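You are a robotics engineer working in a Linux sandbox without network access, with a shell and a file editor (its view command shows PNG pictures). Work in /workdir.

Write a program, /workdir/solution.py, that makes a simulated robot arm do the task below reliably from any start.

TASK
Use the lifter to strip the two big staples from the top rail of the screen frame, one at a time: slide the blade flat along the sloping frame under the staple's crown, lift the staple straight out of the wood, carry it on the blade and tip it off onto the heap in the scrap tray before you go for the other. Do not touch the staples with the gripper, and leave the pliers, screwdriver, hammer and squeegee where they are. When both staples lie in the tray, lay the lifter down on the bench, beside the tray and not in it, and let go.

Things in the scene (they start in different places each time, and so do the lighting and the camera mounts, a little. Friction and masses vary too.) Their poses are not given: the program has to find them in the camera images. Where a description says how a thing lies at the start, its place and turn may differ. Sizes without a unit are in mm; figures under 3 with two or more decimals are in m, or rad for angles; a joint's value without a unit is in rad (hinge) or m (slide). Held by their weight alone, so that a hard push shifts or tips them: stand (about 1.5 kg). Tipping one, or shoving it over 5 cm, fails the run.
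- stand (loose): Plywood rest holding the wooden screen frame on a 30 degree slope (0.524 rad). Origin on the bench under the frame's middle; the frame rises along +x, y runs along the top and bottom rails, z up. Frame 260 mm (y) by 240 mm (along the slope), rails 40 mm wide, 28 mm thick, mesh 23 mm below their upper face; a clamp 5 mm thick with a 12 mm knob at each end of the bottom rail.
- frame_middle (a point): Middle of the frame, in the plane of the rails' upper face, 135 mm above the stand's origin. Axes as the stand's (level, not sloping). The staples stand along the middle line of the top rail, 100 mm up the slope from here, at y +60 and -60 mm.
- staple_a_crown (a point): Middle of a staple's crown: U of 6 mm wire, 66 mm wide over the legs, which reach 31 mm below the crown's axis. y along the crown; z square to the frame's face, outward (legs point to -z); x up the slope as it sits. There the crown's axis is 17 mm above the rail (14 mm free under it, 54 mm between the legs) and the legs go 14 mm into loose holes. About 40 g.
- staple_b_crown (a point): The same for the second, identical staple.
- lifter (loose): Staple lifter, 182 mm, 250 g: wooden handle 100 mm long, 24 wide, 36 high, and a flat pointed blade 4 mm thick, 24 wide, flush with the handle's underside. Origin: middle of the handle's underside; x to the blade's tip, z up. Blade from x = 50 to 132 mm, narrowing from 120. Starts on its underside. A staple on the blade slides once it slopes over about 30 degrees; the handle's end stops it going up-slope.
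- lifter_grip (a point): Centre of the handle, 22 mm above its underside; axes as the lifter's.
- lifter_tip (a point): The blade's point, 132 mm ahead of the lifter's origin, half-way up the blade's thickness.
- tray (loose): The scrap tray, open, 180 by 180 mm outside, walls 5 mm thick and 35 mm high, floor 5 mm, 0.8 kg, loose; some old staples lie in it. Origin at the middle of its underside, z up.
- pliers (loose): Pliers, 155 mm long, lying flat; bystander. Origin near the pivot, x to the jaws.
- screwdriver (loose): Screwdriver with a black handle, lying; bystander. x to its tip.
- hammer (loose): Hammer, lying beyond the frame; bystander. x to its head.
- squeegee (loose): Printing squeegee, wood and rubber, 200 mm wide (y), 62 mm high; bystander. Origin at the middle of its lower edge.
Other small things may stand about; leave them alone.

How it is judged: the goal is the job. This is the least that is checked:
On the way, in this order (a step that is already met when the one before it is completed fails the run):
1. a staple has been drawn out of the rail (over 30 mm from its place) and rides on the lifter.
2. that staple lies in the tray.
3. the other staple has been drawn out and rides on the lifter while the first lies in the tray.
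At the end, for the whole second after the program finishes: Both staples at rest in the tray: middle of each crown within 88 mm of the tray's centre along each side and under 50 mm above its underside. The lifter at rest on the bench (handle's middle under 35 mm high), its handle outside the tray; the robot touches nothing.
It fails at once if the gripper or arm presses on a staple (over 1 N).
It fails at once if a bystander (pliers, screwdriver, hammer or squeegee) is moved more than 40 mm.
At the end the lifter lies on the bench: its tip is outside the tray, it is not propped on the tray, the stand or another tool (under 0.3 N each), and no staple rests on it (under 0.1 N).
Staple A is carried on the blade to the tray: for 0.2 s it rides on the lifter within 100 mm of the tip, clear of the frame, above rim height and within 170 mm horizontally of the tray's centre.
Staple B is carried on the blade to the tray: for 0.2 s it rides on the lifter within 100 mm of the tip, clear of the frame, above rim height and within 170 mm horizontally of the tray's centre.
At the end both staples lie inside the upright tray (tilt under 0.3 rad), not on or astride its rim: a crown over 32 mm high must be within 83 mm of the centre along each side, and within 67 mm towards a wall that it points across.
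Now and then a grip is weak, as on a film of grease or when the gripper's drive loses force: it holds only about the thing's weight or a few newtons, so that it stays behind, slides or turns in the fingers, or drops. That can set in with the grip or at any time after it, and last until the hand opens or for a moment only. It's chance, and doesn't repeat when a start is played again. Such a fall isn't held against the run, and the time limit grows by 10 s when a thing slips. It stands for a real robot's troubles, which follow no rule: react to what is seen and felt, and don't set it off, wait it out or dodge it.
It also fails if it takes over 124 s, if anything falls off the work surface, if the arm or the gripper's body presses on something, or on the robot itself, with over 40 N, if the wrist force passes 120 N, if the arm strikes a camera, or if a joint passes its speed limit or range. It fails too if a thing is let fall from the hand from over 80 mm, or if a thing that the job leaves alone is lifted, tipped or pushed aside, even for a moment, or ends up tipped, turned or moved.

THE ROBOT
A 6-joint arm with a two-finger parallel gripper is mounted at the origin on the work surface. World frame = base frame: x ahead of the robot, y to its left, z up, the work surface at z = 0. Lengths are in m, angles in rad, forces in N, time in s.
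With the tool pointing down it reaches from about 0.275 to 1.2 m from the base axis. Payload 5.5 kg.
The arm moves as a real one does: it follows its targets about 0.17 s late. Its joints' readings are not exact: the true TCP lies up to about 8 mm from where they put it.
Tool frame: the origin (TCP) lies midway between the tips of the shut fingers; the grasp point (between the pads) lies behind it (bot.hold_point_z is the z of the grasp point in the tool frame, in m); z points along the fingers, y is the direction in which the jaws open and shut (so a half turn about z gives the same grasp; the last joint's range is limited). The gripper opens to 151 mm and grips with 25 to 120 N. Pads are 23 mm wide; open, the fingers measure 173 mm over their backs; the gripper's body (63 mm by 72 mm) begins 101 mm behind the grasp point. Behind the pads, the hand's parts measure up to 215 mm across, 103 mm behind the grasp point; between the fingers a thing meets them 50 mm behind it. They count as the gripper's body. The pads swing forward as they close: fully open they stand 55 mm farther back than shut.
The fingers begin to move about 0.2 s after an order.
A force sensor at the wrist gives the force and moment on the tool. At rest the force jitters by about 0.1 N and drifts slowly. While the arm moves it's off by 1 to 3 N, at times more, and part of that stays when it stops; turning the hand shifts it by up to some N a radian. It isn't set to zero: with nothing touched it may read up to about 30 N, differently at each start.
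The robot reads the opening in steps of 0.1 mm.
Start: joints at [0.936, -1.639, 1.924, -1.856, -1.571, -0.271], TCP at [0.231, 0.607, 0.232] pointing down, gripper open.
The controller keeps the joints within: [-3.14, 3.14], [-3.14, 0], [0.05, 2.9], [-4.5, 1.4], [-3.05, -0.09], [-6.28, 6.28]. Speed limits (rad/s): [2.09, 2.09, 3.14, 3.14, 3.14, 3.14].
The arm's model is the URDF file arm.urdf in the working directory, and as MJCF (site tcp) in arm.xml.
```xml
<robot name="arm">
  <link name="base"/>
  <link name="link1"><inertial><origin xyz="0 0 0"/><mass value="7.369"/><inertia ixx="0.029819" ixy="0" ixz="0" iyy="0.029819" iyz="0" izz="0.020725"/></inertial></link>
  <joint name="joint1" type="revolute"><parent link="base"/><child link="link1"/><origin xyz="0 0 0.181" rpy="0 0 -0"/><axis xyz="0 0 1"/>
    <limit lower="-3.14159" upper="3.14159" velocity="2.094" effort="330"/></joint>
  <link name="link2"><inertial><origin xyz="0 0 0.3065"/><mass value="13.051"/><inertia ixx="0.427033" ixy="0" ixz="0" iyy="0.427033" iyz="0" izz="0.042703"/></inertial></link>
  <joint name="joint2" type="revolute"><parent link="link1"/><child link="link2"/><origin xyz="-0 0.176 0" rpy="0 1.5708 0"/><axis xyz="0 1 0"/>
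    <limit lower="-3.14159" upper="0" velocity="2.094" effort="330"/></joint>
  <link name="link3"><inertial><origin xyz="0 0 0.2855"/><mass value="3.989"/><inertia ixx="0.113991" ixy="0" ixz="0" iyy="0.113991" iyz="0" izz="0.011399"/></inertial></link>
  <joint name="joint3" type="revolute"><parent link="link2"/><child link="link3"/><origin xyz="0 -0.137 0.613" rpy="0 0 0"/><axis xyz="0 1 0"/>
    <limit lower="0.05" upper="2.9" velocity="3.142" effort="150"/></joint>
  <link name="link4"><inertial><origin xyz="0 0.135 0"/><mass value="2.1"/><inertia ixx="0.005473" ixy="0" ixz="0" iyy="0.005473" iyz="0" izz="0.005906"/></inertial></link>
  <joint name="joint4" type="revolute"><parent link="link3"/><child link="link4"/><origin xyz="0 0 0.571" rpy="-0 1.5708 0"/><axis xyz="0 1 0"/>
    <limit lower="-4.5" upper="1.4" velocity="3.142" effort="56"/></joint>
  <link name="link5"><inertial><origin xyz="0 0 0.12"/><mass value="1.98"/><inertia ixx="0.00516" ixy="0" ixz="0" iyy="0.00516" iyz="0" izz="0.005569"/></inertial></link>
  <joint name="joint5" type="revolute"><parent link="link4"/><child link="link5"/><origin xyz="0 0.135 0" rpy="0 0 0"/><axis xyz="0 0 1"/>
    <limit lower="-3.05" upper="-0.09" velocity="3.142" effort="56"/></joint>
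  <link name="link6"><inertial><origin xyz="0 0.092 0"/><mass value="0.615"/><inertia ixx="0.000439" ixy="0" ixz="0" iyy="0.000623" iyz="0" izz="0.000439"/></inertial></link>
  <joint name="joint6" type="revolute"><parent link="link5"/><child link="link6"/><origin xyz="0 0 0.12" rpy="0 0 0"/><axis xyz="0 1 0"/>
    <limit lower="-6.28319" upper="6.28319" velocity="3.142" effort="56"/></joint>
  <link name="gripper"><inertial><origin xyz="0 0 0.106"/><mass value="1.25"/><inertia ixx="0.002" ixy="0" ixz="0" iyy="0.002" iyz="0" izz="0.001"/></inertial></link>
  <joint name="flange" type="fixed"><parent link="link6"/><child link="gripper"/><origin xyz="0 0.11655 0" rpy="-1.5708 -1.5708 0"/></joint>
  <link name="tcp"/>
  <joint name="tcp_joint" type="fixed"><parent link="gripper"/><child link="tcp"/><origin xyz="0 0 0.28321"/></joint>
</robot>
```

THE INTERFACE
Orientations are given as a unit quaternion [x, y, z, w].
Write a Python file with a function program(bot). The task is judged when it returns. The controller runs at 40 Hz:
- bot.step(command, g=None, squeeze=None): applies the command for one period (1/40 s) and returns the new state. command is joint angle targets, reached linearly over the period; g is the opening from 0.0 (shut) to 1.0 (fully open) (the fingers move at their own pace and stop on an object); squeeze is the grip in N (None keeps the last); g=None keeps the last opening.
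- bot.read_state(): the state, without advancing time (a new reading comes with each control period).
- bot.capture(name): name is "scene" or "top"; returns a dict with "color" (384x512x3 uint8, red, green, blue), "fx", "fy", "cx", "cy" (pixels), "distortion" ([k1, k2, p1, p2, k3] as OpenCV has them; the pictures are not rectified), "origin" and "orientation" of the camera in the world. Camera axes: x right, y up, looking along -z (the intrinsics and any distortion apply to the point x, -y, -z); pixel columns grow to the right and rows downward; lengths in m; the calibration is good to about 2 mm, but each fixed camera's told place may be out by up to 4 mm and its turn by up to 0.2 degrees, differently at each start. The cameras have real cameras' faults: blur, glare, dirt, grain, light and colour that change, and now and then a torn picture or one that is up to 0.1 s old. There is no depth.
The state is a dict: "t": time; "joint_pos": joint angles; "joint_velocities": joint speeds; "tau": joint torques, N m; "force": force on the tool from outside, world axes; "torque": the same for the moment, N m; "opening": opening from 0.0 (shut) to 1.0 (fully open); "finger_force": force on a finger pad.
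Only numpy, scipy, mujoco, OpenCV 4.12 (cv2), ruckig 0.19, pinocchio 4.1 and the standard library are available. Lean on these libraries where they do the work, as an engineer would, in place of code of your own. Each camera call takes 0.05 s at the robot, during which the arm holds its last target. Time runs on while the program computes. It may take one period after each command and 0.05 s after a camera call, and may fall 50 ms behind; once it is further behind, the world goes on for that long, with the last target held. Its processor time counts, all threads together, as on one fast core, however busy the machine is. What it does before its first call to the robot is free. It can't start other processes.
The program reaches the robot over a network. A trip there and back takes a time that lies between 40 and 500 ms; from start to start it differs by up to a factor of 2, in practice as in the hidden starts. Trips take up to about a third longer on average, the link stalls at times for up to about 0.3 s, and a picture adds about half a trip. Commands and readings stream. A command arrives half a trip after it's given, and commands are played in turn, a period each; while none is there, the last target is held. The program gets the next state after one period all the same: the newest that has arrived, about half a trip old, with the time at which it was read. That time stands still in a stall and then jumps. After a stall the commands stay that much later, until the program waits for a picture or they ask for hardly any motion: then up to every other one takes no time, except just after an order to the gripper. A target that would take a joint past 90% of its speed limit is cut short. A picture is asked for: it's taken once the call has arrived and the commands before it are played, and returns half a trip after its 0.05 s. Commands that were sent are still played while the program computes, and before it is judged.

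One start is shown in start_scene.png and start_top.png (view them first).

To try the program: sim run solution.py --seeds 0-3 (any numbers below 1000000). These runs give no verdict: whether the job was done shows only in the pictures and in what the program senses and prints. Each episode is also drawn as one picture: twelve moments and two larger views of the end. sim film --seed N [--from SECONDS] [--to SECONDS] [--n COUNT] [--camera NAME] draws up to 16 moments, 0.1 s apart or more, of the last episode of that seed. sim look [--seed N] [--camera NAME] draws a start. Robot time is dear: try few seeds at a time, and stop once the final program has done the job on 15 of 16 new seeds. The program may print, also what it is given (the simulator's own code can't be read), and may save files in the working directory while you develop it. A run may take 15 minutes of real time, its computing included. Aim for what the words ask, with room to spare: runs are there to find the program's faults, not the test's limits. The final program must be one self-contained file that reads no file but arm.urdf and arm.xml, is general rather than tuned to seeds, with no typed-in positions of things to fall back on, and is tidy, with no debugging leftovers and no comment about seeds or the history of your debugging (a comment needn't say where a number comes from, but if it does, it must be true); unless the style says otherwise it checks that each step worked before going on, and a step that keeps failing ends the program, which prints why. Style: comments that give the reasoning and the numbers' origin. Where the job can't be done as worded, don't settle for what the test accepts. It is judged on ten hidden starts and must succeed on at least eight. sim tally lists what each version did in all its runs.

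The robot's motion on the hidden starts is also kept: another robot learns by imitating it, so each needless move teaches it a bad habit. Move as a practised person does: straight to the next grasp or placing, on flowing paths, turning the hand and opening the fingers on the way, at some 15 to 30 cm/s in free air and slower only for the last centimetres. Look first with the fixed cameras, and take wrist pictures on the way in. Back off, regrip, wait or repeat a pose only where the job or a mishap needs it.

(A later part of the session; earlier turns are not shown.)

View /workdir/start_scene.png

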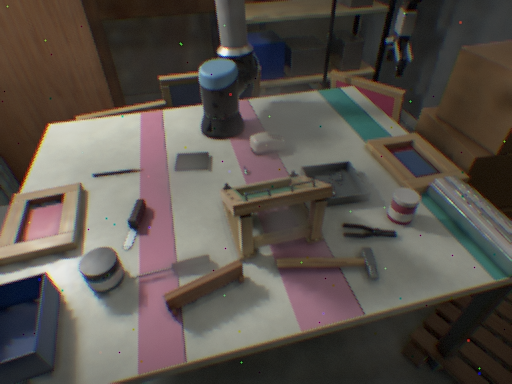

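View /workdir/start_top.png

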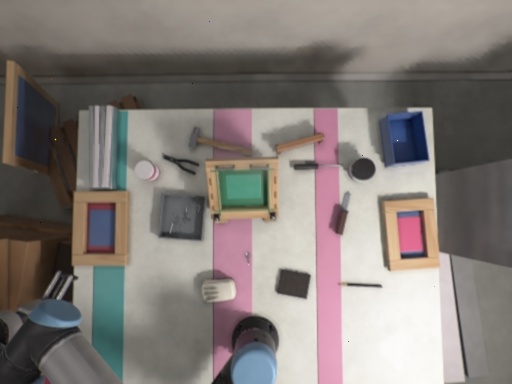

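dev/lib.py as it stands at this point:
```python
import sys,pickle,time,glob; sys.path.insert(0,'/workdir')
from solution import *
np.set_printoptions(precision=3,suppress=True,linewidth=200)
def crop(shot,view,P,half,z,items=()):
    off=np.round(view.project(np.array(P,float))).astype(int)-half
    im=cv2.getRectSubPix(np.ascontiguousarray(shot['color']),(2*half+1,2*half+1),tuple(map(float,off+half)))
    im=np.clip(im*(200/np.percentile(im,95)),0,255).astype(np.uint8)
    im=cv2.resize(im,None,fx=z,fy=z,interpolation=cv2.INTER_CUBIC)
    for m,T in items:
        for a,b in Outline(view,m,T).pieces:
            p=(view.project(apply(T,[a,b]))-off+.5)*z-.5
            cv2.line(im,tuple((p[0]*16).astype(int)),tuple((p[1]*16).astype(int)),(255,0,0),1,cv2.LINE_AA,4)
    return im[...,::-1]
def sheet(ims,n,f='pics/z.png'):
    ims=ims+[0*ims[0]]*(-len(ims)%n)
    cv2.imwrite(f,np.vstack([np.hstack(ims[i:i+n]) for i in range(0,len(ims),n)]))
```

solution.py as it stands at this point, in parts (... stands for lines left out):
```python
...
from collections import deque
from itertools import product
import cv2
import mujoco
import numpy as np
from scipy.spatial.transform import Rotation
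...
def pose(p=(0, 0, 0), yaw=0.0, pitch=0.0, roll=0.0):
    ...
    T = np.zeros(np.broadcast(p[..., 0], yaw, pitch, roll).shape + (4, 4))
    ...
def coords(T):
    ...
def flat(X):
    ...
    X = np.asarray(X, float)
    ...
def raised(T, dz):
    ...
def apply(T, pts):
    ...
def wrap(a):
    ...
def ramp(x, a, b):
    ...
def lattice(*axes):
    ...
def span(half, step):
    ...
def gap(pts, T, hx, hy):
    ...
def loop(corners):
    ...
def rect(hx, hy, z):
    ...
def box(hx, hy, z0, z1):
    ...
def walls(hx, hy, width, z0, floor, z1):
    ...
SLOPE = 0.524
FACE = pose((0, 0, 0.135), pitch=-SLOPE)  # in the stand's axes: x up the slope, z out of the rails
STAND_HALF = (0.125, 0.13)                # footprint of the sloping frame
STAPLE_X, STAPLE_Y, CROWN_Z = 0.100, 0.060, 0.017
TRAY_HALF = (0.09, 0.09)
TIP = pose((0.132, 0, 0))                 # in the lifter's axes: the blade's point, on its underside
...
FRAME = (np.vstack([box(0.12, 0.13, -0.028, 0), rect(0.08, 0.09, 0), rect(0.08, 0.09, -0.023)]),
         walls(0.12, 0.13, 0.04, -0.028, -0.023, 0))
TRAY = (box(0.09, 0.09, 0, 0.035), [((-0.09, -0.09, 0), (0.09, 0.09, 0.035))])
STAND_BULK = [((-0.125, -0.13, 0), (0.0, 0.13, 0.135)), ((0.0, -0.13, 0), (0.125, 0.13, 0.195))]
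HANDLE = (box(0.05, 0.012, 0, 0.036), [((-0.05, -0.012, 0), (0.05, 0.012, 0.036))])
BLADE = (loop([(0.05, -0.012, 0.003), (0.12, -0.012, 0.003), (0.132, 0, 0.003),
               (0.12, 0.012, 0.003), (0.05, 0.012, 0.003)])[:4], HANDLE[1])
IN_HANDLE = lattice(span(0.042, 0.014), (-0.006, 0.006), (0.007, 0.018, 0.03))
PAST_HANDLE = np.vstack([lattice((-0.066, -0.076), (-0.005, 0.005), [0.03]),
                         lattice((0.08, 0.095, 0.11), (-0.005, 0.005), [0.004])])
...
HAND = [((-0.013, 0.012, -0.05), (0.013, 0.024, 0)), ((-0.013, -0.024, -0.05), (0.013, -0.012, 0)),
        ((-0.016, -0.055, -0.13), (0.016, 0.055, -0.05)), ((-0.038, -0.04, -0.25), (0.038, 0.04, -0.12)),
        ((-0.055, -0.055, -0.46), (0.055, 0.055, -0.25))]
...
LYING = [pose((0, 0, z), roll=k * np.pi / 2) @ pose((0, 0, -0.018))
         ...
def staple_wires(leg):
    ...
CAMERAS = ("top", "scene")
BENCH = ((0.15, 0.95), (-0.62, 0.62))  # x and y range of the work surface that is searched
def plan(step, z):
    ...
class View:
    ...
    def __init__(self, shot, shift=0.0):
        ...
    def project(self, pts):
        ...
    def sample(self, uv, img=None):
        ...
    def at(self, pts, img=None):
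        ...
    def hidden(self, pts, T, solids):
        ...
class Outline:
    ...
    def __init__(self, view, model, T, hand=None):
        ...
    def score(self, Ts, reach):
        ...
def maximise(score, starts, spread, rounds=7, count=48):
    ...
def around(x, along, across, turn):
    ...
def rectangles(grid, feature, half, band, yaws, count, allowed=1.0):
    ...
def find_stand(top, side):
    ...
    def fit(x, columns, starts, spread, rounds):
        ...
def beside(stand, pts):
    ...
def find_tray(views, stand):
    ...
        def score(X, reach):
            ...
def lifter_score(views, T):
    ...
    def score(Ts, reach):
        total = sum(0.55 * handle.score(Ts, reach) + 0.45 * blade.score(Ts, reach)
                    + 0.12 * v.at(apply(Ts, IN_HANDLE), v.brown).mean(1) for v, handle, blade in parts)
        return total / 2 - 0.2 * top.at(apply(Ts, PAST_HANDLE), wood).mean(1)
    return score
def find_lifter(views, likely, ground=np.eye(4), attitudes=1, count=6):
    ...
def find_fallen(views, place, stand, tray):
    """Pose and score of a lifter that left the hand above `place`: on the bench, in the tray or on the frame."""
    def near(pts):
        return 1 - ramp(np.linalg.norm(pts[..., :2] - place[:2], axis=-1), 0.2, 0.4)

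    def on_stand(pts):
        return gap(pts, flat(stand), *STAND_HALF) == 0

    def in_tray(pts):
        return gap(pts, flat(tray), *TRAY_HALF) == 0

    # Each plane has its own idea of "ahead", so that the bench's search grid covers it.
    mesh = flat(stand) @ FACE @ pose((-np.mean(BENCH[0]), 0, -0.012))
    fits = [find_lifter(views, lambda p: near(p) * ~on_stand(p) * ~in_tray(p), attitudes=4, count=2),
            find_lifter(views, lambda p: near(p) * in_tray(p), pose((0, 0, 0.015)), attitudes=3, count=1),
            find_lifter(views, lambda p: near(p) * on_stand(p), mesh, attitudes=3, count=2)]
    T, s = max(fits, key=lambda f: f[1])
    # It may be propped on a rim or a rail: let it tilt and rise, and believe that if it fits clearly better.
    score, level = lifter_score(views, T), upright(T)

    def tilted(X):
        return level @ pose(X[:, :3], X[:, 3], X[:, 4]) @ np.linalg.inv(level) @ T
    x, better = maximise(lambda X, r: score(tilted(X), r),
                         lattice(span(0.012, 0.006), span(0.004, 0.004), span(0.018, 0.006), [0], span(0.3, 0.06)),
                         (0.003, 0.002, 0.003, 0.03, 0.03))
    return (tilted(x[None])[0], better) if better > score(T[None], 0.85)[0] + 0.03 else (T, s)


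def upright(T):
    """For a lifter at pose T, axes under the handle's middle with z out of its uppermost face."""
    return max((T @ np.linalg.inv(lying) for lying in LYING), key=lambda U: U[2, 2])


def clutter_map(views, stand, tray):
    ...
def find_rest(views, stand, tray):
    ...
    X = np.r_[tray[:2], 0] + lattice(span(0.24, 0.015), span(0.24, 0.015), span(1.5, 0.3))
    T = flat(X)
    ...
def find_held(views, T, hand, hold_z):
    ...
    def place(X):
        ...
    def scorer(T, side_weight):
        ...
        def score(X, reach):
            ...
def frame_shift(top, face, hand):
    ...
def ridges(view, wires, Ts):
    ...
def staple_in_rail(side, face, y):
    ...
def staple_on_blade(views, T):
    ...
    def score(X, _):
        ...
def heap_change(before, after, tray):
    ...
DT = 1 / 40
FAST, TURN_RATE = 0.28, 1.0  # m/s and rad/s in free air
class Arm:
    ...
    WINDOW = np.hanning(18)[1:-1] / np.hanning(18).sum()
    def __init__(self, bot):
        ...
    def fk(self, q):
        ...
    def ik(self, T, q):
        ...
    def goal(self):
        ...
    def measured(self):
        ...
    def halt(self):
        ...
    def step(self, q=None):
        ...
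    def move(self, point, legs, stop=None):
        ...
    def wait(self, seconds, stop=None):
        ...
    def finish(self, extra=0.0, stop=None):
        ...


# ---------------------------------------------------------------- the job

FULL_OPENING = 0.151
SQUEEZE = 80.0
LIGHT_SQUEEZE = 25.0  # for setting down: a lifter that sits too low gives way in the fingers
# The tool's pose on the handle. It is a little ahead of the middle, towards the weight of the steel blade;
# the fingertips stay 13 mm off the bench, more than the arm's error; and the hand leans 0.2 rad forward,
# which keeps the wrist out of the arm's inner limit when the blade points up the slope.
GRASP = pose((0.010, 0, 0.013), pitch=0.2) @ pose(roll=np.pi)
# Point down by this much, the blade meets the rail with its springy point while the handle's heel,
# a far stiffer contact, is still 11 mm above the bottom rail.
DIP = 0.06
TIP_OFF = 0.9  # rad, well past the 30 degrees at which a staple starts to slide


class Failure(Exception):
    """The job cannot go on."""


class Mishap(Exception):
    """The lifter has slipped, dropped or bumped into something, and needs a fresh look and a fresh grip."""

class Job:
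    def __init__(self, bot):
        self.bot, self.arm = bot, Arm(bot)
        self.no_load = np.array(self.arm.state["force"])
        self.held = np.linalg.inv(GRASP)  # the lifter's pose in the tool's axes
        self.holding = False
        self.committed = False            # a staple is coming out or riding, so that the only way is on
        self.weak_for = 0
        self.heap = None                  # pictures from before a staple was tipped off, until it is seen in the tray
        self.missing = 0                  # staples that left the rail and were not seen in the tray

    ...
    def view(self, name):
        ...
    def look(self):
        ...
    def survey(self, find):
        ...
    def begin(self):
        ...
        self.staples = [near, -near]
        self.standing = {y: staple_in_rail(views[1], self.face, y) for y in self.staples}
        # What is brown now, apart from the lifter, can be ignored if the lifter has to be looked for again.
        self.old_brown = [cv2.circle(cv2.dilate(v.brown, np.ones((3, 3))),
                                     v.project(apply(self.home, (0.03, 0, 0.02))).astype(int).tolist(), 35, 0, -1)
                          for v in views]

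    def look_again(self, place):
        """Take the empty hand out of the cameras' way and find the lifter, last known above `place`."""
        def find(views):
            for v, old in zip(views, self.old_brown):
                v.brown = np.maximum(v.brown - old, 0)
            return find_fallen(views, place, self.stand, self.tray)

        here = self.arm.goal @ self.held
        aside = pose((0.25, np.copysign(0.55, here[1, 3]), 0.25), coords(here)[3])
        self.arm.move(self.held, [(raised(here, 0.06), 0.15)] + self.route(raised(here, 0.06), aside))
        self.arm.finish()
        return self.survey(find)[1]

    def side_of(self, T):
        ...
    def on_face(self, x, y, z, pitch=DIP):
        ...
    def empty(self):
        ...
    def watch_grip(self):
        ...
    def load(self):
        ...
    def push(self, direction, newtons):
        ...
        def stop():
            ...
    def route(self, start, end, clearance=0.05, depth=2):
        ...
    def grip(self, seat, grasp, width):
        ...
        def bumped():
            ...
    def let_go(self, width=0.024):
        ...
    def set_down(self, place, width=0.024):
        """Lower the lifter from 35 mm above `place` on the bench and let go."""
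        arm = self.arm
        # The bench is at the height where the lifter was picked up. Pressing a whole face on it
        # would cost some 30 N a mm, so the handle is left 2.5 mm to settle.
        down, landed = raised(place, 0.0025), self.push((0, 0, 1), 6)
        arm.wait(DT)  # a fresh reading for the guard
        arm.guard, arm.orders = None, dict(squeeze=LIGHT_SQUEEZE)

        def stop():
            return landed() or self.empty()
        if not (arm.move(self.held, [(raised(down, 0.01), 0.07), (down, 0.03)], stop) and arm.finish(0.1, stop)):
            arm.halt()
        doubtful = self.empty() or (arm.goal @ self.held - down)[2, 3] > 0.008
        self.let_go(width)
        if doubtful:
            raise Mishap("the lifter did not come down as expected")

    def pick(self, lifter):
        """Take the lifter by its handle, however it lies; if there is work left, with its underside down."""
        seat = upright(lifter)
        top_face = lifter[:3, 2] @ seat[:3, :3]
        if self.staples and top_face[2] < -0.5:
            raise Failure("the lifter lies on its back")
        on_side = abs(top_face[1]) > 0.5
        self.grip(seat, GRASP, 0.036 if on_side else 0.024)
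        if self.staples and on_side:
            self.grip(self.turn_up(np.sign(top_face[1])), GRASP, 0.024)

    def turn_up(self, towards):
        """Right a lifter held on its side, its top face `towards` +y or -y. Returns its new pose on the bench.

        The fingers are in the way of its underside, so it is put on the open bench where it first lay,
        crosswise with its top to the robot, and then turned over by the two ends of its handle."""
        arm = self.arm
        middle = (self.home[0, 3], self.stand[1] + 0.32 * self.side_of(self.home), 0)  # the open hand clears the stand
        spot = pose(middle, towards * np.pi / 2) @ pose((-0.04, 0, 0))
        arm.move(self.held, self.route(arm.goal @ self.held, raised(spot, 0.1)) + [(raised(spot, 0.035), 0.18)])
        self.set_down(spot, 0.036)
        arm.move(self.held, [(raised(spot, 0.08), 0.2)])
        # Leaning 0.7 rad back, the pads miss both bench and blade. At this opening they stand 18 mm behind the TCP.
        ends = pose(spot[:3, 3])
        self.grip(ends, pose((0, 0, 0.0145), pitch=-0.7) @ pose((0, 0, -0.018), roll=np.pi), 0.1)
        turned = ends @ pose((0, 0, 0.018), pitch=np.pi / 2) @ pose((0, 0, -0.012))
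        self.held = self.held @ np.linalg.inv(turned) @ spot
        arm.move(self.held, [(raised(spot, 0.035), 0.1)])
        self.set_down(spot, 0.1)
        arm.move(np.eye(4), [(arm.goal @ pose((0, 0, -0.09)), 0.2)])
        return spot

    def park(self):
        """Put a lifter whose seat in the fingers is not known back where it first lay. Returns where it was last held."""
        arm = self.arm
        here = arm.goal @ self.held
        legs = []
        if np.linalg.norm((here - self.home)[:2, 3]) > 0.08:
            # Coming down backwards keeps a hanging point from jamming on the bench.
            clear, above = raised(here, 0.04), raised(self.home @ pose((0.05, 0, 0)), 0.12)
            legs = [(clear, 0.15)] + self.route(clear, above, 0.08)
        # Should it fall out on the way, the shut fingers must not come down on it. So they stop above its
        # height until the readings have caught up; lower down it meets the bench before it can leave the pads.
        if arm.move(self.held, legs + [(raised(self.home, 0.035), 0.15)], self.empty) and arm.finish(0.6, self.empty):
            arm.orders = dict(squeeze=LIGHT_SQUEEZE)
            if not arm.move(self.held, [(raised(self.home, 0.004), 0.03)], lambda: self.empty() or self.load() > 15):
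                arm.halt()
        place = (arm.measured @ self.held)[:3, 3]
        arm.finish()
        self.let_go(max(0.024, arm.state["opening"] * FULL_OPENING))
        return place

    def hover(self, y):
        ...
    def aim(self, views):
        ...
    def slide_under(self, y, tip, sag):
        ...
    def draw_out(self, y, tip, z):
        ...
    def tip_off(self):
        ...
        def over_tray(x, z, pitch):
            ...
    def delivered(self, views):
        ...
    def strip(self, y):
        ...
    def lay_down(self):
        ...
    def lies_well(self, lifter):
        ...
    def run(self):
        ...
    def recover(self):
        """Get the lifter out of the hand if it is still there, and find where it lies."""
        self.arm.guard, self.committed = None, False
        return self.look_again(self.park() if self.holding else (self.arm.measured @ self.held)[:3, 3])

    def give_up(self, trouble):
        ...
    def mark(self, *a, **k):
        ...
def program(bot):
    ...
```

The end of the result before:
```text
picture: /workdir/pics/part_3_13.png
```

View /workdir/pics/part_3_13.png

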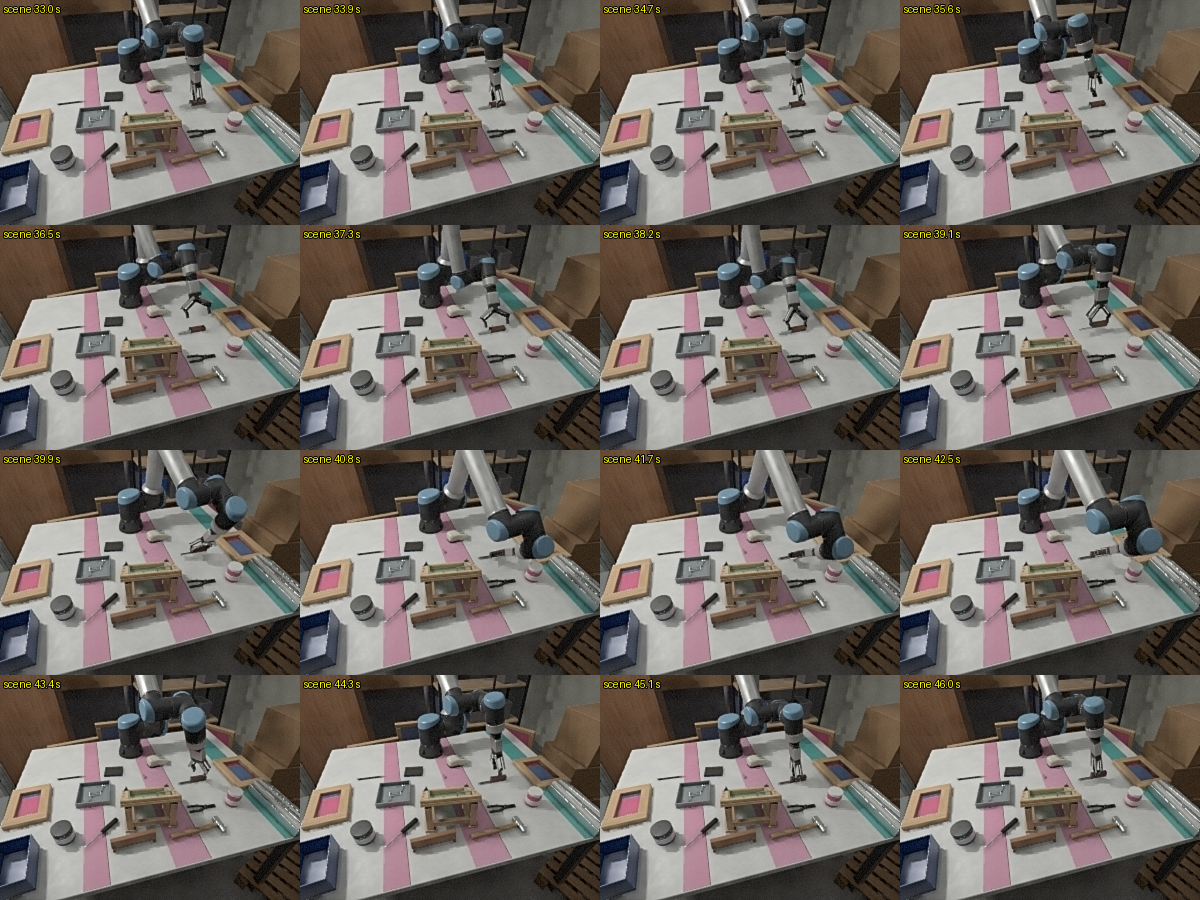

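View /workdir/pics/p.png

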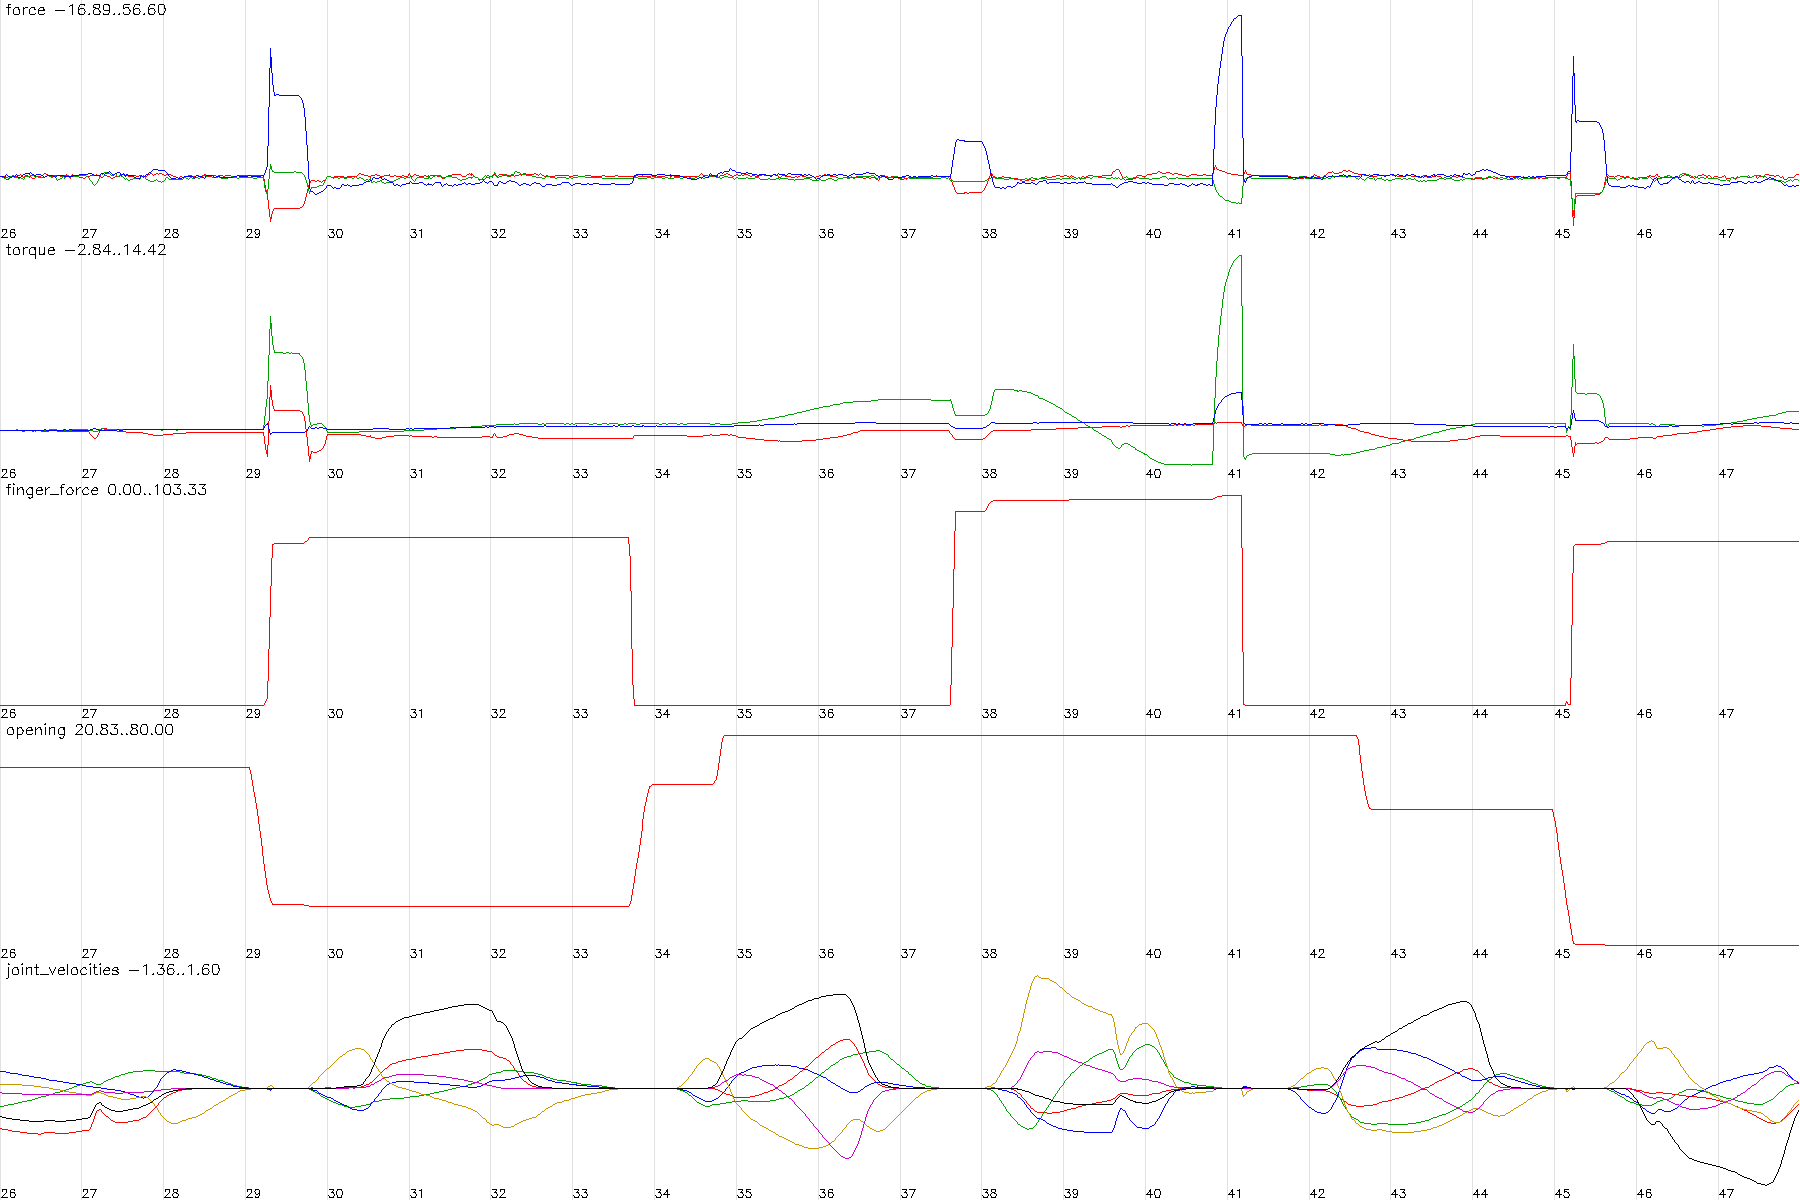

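```bash
cd /workdir; python - <<'E'
s=open('solution.py').read()
def rep(a,b,n=1):
    global s
    assert s.count(a)==n,(a,s.count(a))
    s=s.replace(a,b)
rep("dict(squeeze=LIGHT_SQUEEZE)","dict(g=0.0, squeeze=LIGHT_SQUEEZE)",2)
a=s.index("    # Each plane has its own idea");b=s.index("def upright(")
s=s[:a]+'''    def at_foot(pts):
        return gap(pts, foot, 0.05, 0.15) == 0

    def slope(T):
        """The plane of T, with its origin moved so that the bench's search grid covers it."""
        return T @ pose((-np.mean(BENCH[0]), 0, 0))

    # One that slides down the frame may end with its heel on the bench, leaning on the bottom rail's edge.
    foot = flat(stand) @ pose((-0.14, 0, 0))
    edge = flat(stand) @ pose(apply(FACE, (-0.12, 0, 0)))
    fits = [find_lifter(views, lambda p: near(p) * ~on_stand(p) * ~in_tray(p), attitudes=4, count=2),
            find_lifter(views, lambda p: near(p) * in_tray(p), pose((0, 0, 0.015)), 3, 1),
            find_lifter(views, lambda p: near(p) * on_stand(p), slope(flat(stand) @ FACE @ pose((0, 0, -0.012))), 3, 2),
            find_lifter(views, lambda p: near(p) * at_foot(p), slope(edge @ pose(pitch=-0.7)), 3, 1)]

    def propped(T, s):
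        """Let a fit tilt and rise, as on a rim or a rail, and believe that if it is clearly better."""
        score, seat = lifter_score(views, T), upright(T)

        def tilted(X):
            return seat @ pose(X[:, :3], X[:, 3], X[:, 4]) @ np.linalg.inv(seat) @ T
        starts = lattice(span(0.012, 0.006), span(0.004, 0.004), span(0.018, 0.006), [0], span(0.3, 0.06))
        x, better = maximise(lambda X, r: score(tilted(X), r), starts, (0.003, 0.002, 0.003, 0.03, 0.03))
        gain = better - score(T[None], 0.85)[0] - 0.03
        return (tilted(x[None])[0], s + gain) if gain > 0 else (T, s)
    return max((propped(*fit) for fit in fits), key=lambda f: f[1])


'''+s[b:]
rep('''on the bench, in the tray or on the frame."""''','''on the bench, in the tray, on the frame or against it."""''')
rep('''        self.grip(seat, GRASP, 0.036 if on_side else 0.024)
        if self.staples and on_side:
''','''        # However steeply it lies, the hand stays near the vertical, where it clears the stand and the arm reaches.
        pitch = coords(seat)[4]
        lean = np.clip(pitch + GRASP_LEAN, -0.35, 0.35) - pitch
        self.grip(seat, pose((0.010, 0, 0.013), pitch=lean) @ pose(roll=np.pi), 0.036 if on_side else 0.024)
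        if seat[2, 2] < 0.98 or seat[2, 3] > 0.008:
            raise Mishap("a lifter that was not flat on the bench is not seated well enough to work with")
        if self.staples and on_side:
''')
rep('''        self.grip(seat, pose((0.010, 0, 0.013), pitch=lean) @ pose(roll=np.pi), ''','''        self.grip(seat, handle_grasp(lean), ''')
rep("np.sign(top_face[1])), GRASP, 0.024)","np.sign(top_face[1])), handle_grasp(), 0.024)")
rep("np.linalg.inv(GRASP)  # the lifter's pose in the tool's axes","np.linalg.inv(handle_grasp())  # in the tool's axes: the pose under the handle's middle")
a=s.index("# The tool's pose on the handle.");b=s.index("# Point down by this much")
s=s[:a]+'''# The hand leans forward on the handle, which keeps the wrist out of the arm's inner limit on the slope.
GRASP_LEAN = 0.2
'''+s[b:]
rep('''class Failure(Exception):''','''def handle_grasp(lean=GRASP_LEAN):
    """The tool's pose on the handle: a little ahead of its middle, towards the weight of the steel blade,
    with the fingertips 13 mm off the bench, which is more than the arm's error."""
    return pose((0.010, 0, 0.013), pitch=lean) @ pose(roll=np.pi)


class Failure(Exception):''')
rep('''        arm.move(self.held, [(raised(spot, 0.035), 0.1)])
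        self.set_down(spot, 0.1)''','''        arm.move(self.held, [(raised(spot, 0.035), 0.1)])
        self.set_down(raised(spot, 0.004), 0.1)  # the turn has made its height less certain''')
open('solution.py','w').write(s)
E
cat > dev/t9.py <<'E'
from lib import *
ims=[]
for f in sys.argv[1:]:
    r=pickle.load(open(f,'rb')); S=r['shots']
    V0=[View(S[k]['shot'],r['shifts'][k]) for k in (0,1)]
    old=[cv2.circle(cv2.dilate(v.brown,np.ones((3,3))),v.project(apply(r['home'],(.03,0,.02))).astype(int).tolist(),35,0,-1) for v in V0]
    for i,s in enumerate(S):
        if s['name']=='top' and 'look_again' in str(s['stack']):
            V=[View(S[i+k]['shot'],r['shifts'][k]) for k in (0,1)]
            for v,o in zip(V,old): v.brown=np.maximum(v.brown-o,0)
            t0=time.process_time()
            T,sc=find_fallen(V,np.array([.5,0,0]),r['stand'],r['tray']); print(coords(T),sc,time.process_time()-t0)
            ims+=[crop(S[i+k]['shot'],V[k],T[:3,3],45,4,it) for k in (0,1) for it in ([],[(HANDLE,T),(BLADE,T)])]
sheet(ims,4)
E
python dev/t9.py data/m_520321.pkl data/m_523189.pkl data/m_495193.pkl
```

View /workdir/pics/z.png

```text
[0.418 0.004 0.045 3.083 0.692 1.458] 0.553603392356742 1.266791837
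[ 0.445 -0.1    0.012 -0.538  0.     1.571] 0.6042654452517023 1.18210975
[ 0.414 -0.09   0.012 -2.971  0.    -1.571] 0.7136009157586494 1.1977986489999997
```

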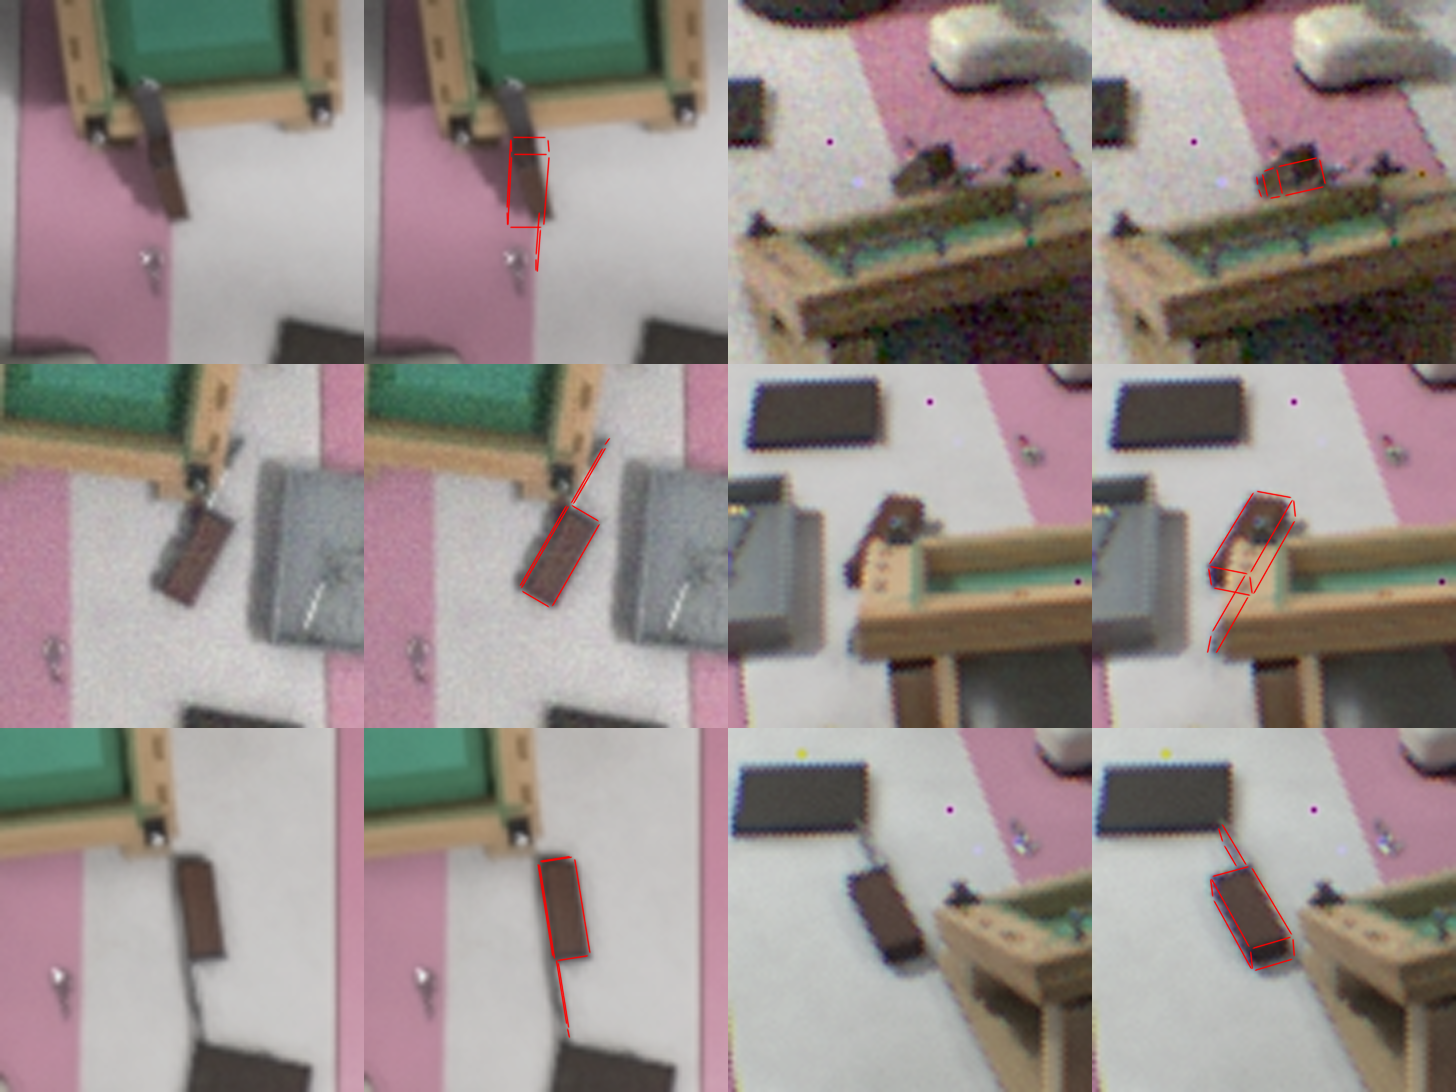

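```bash
cd /workdir; python - <<'E'
s=open('solution.py').read()
def rep(a,b,n=1):
    global s
    assert s.count(a)==n,(a,s.count(a))
    s=s.replace(a,b)
rep('''        return total / 2 - 0.2 * top.at(apply(Ts, PAST_HANDLE), wood).mean(1)
''','''        sunk = np.maximum(-apply(Ts, [(-0.05, 0, 0.004), (0.132, 0, 0.004)])[..., 2].min(1), 0)  # into the bench
        return total / 2 - 0.2 * top.at(apply(Ts, PAST_HANDLE), wood).mean(1) - 10 * sunk
''')
rep("slope(edge @ pose(pitch=-0.7)), 3, 1)]","slope(edge @ pose(pitch=-0.6)), 3, 2)]")
open('solution.py','w').write(s)
E
python dev/t9.py data/m_520321.pkl
```

View /workdir/pics/z.png

```text
[ 0.439  0.02   0.054  0.256 -0.595 -0.079] 0.5685559571993792 1.3458414129999998
```

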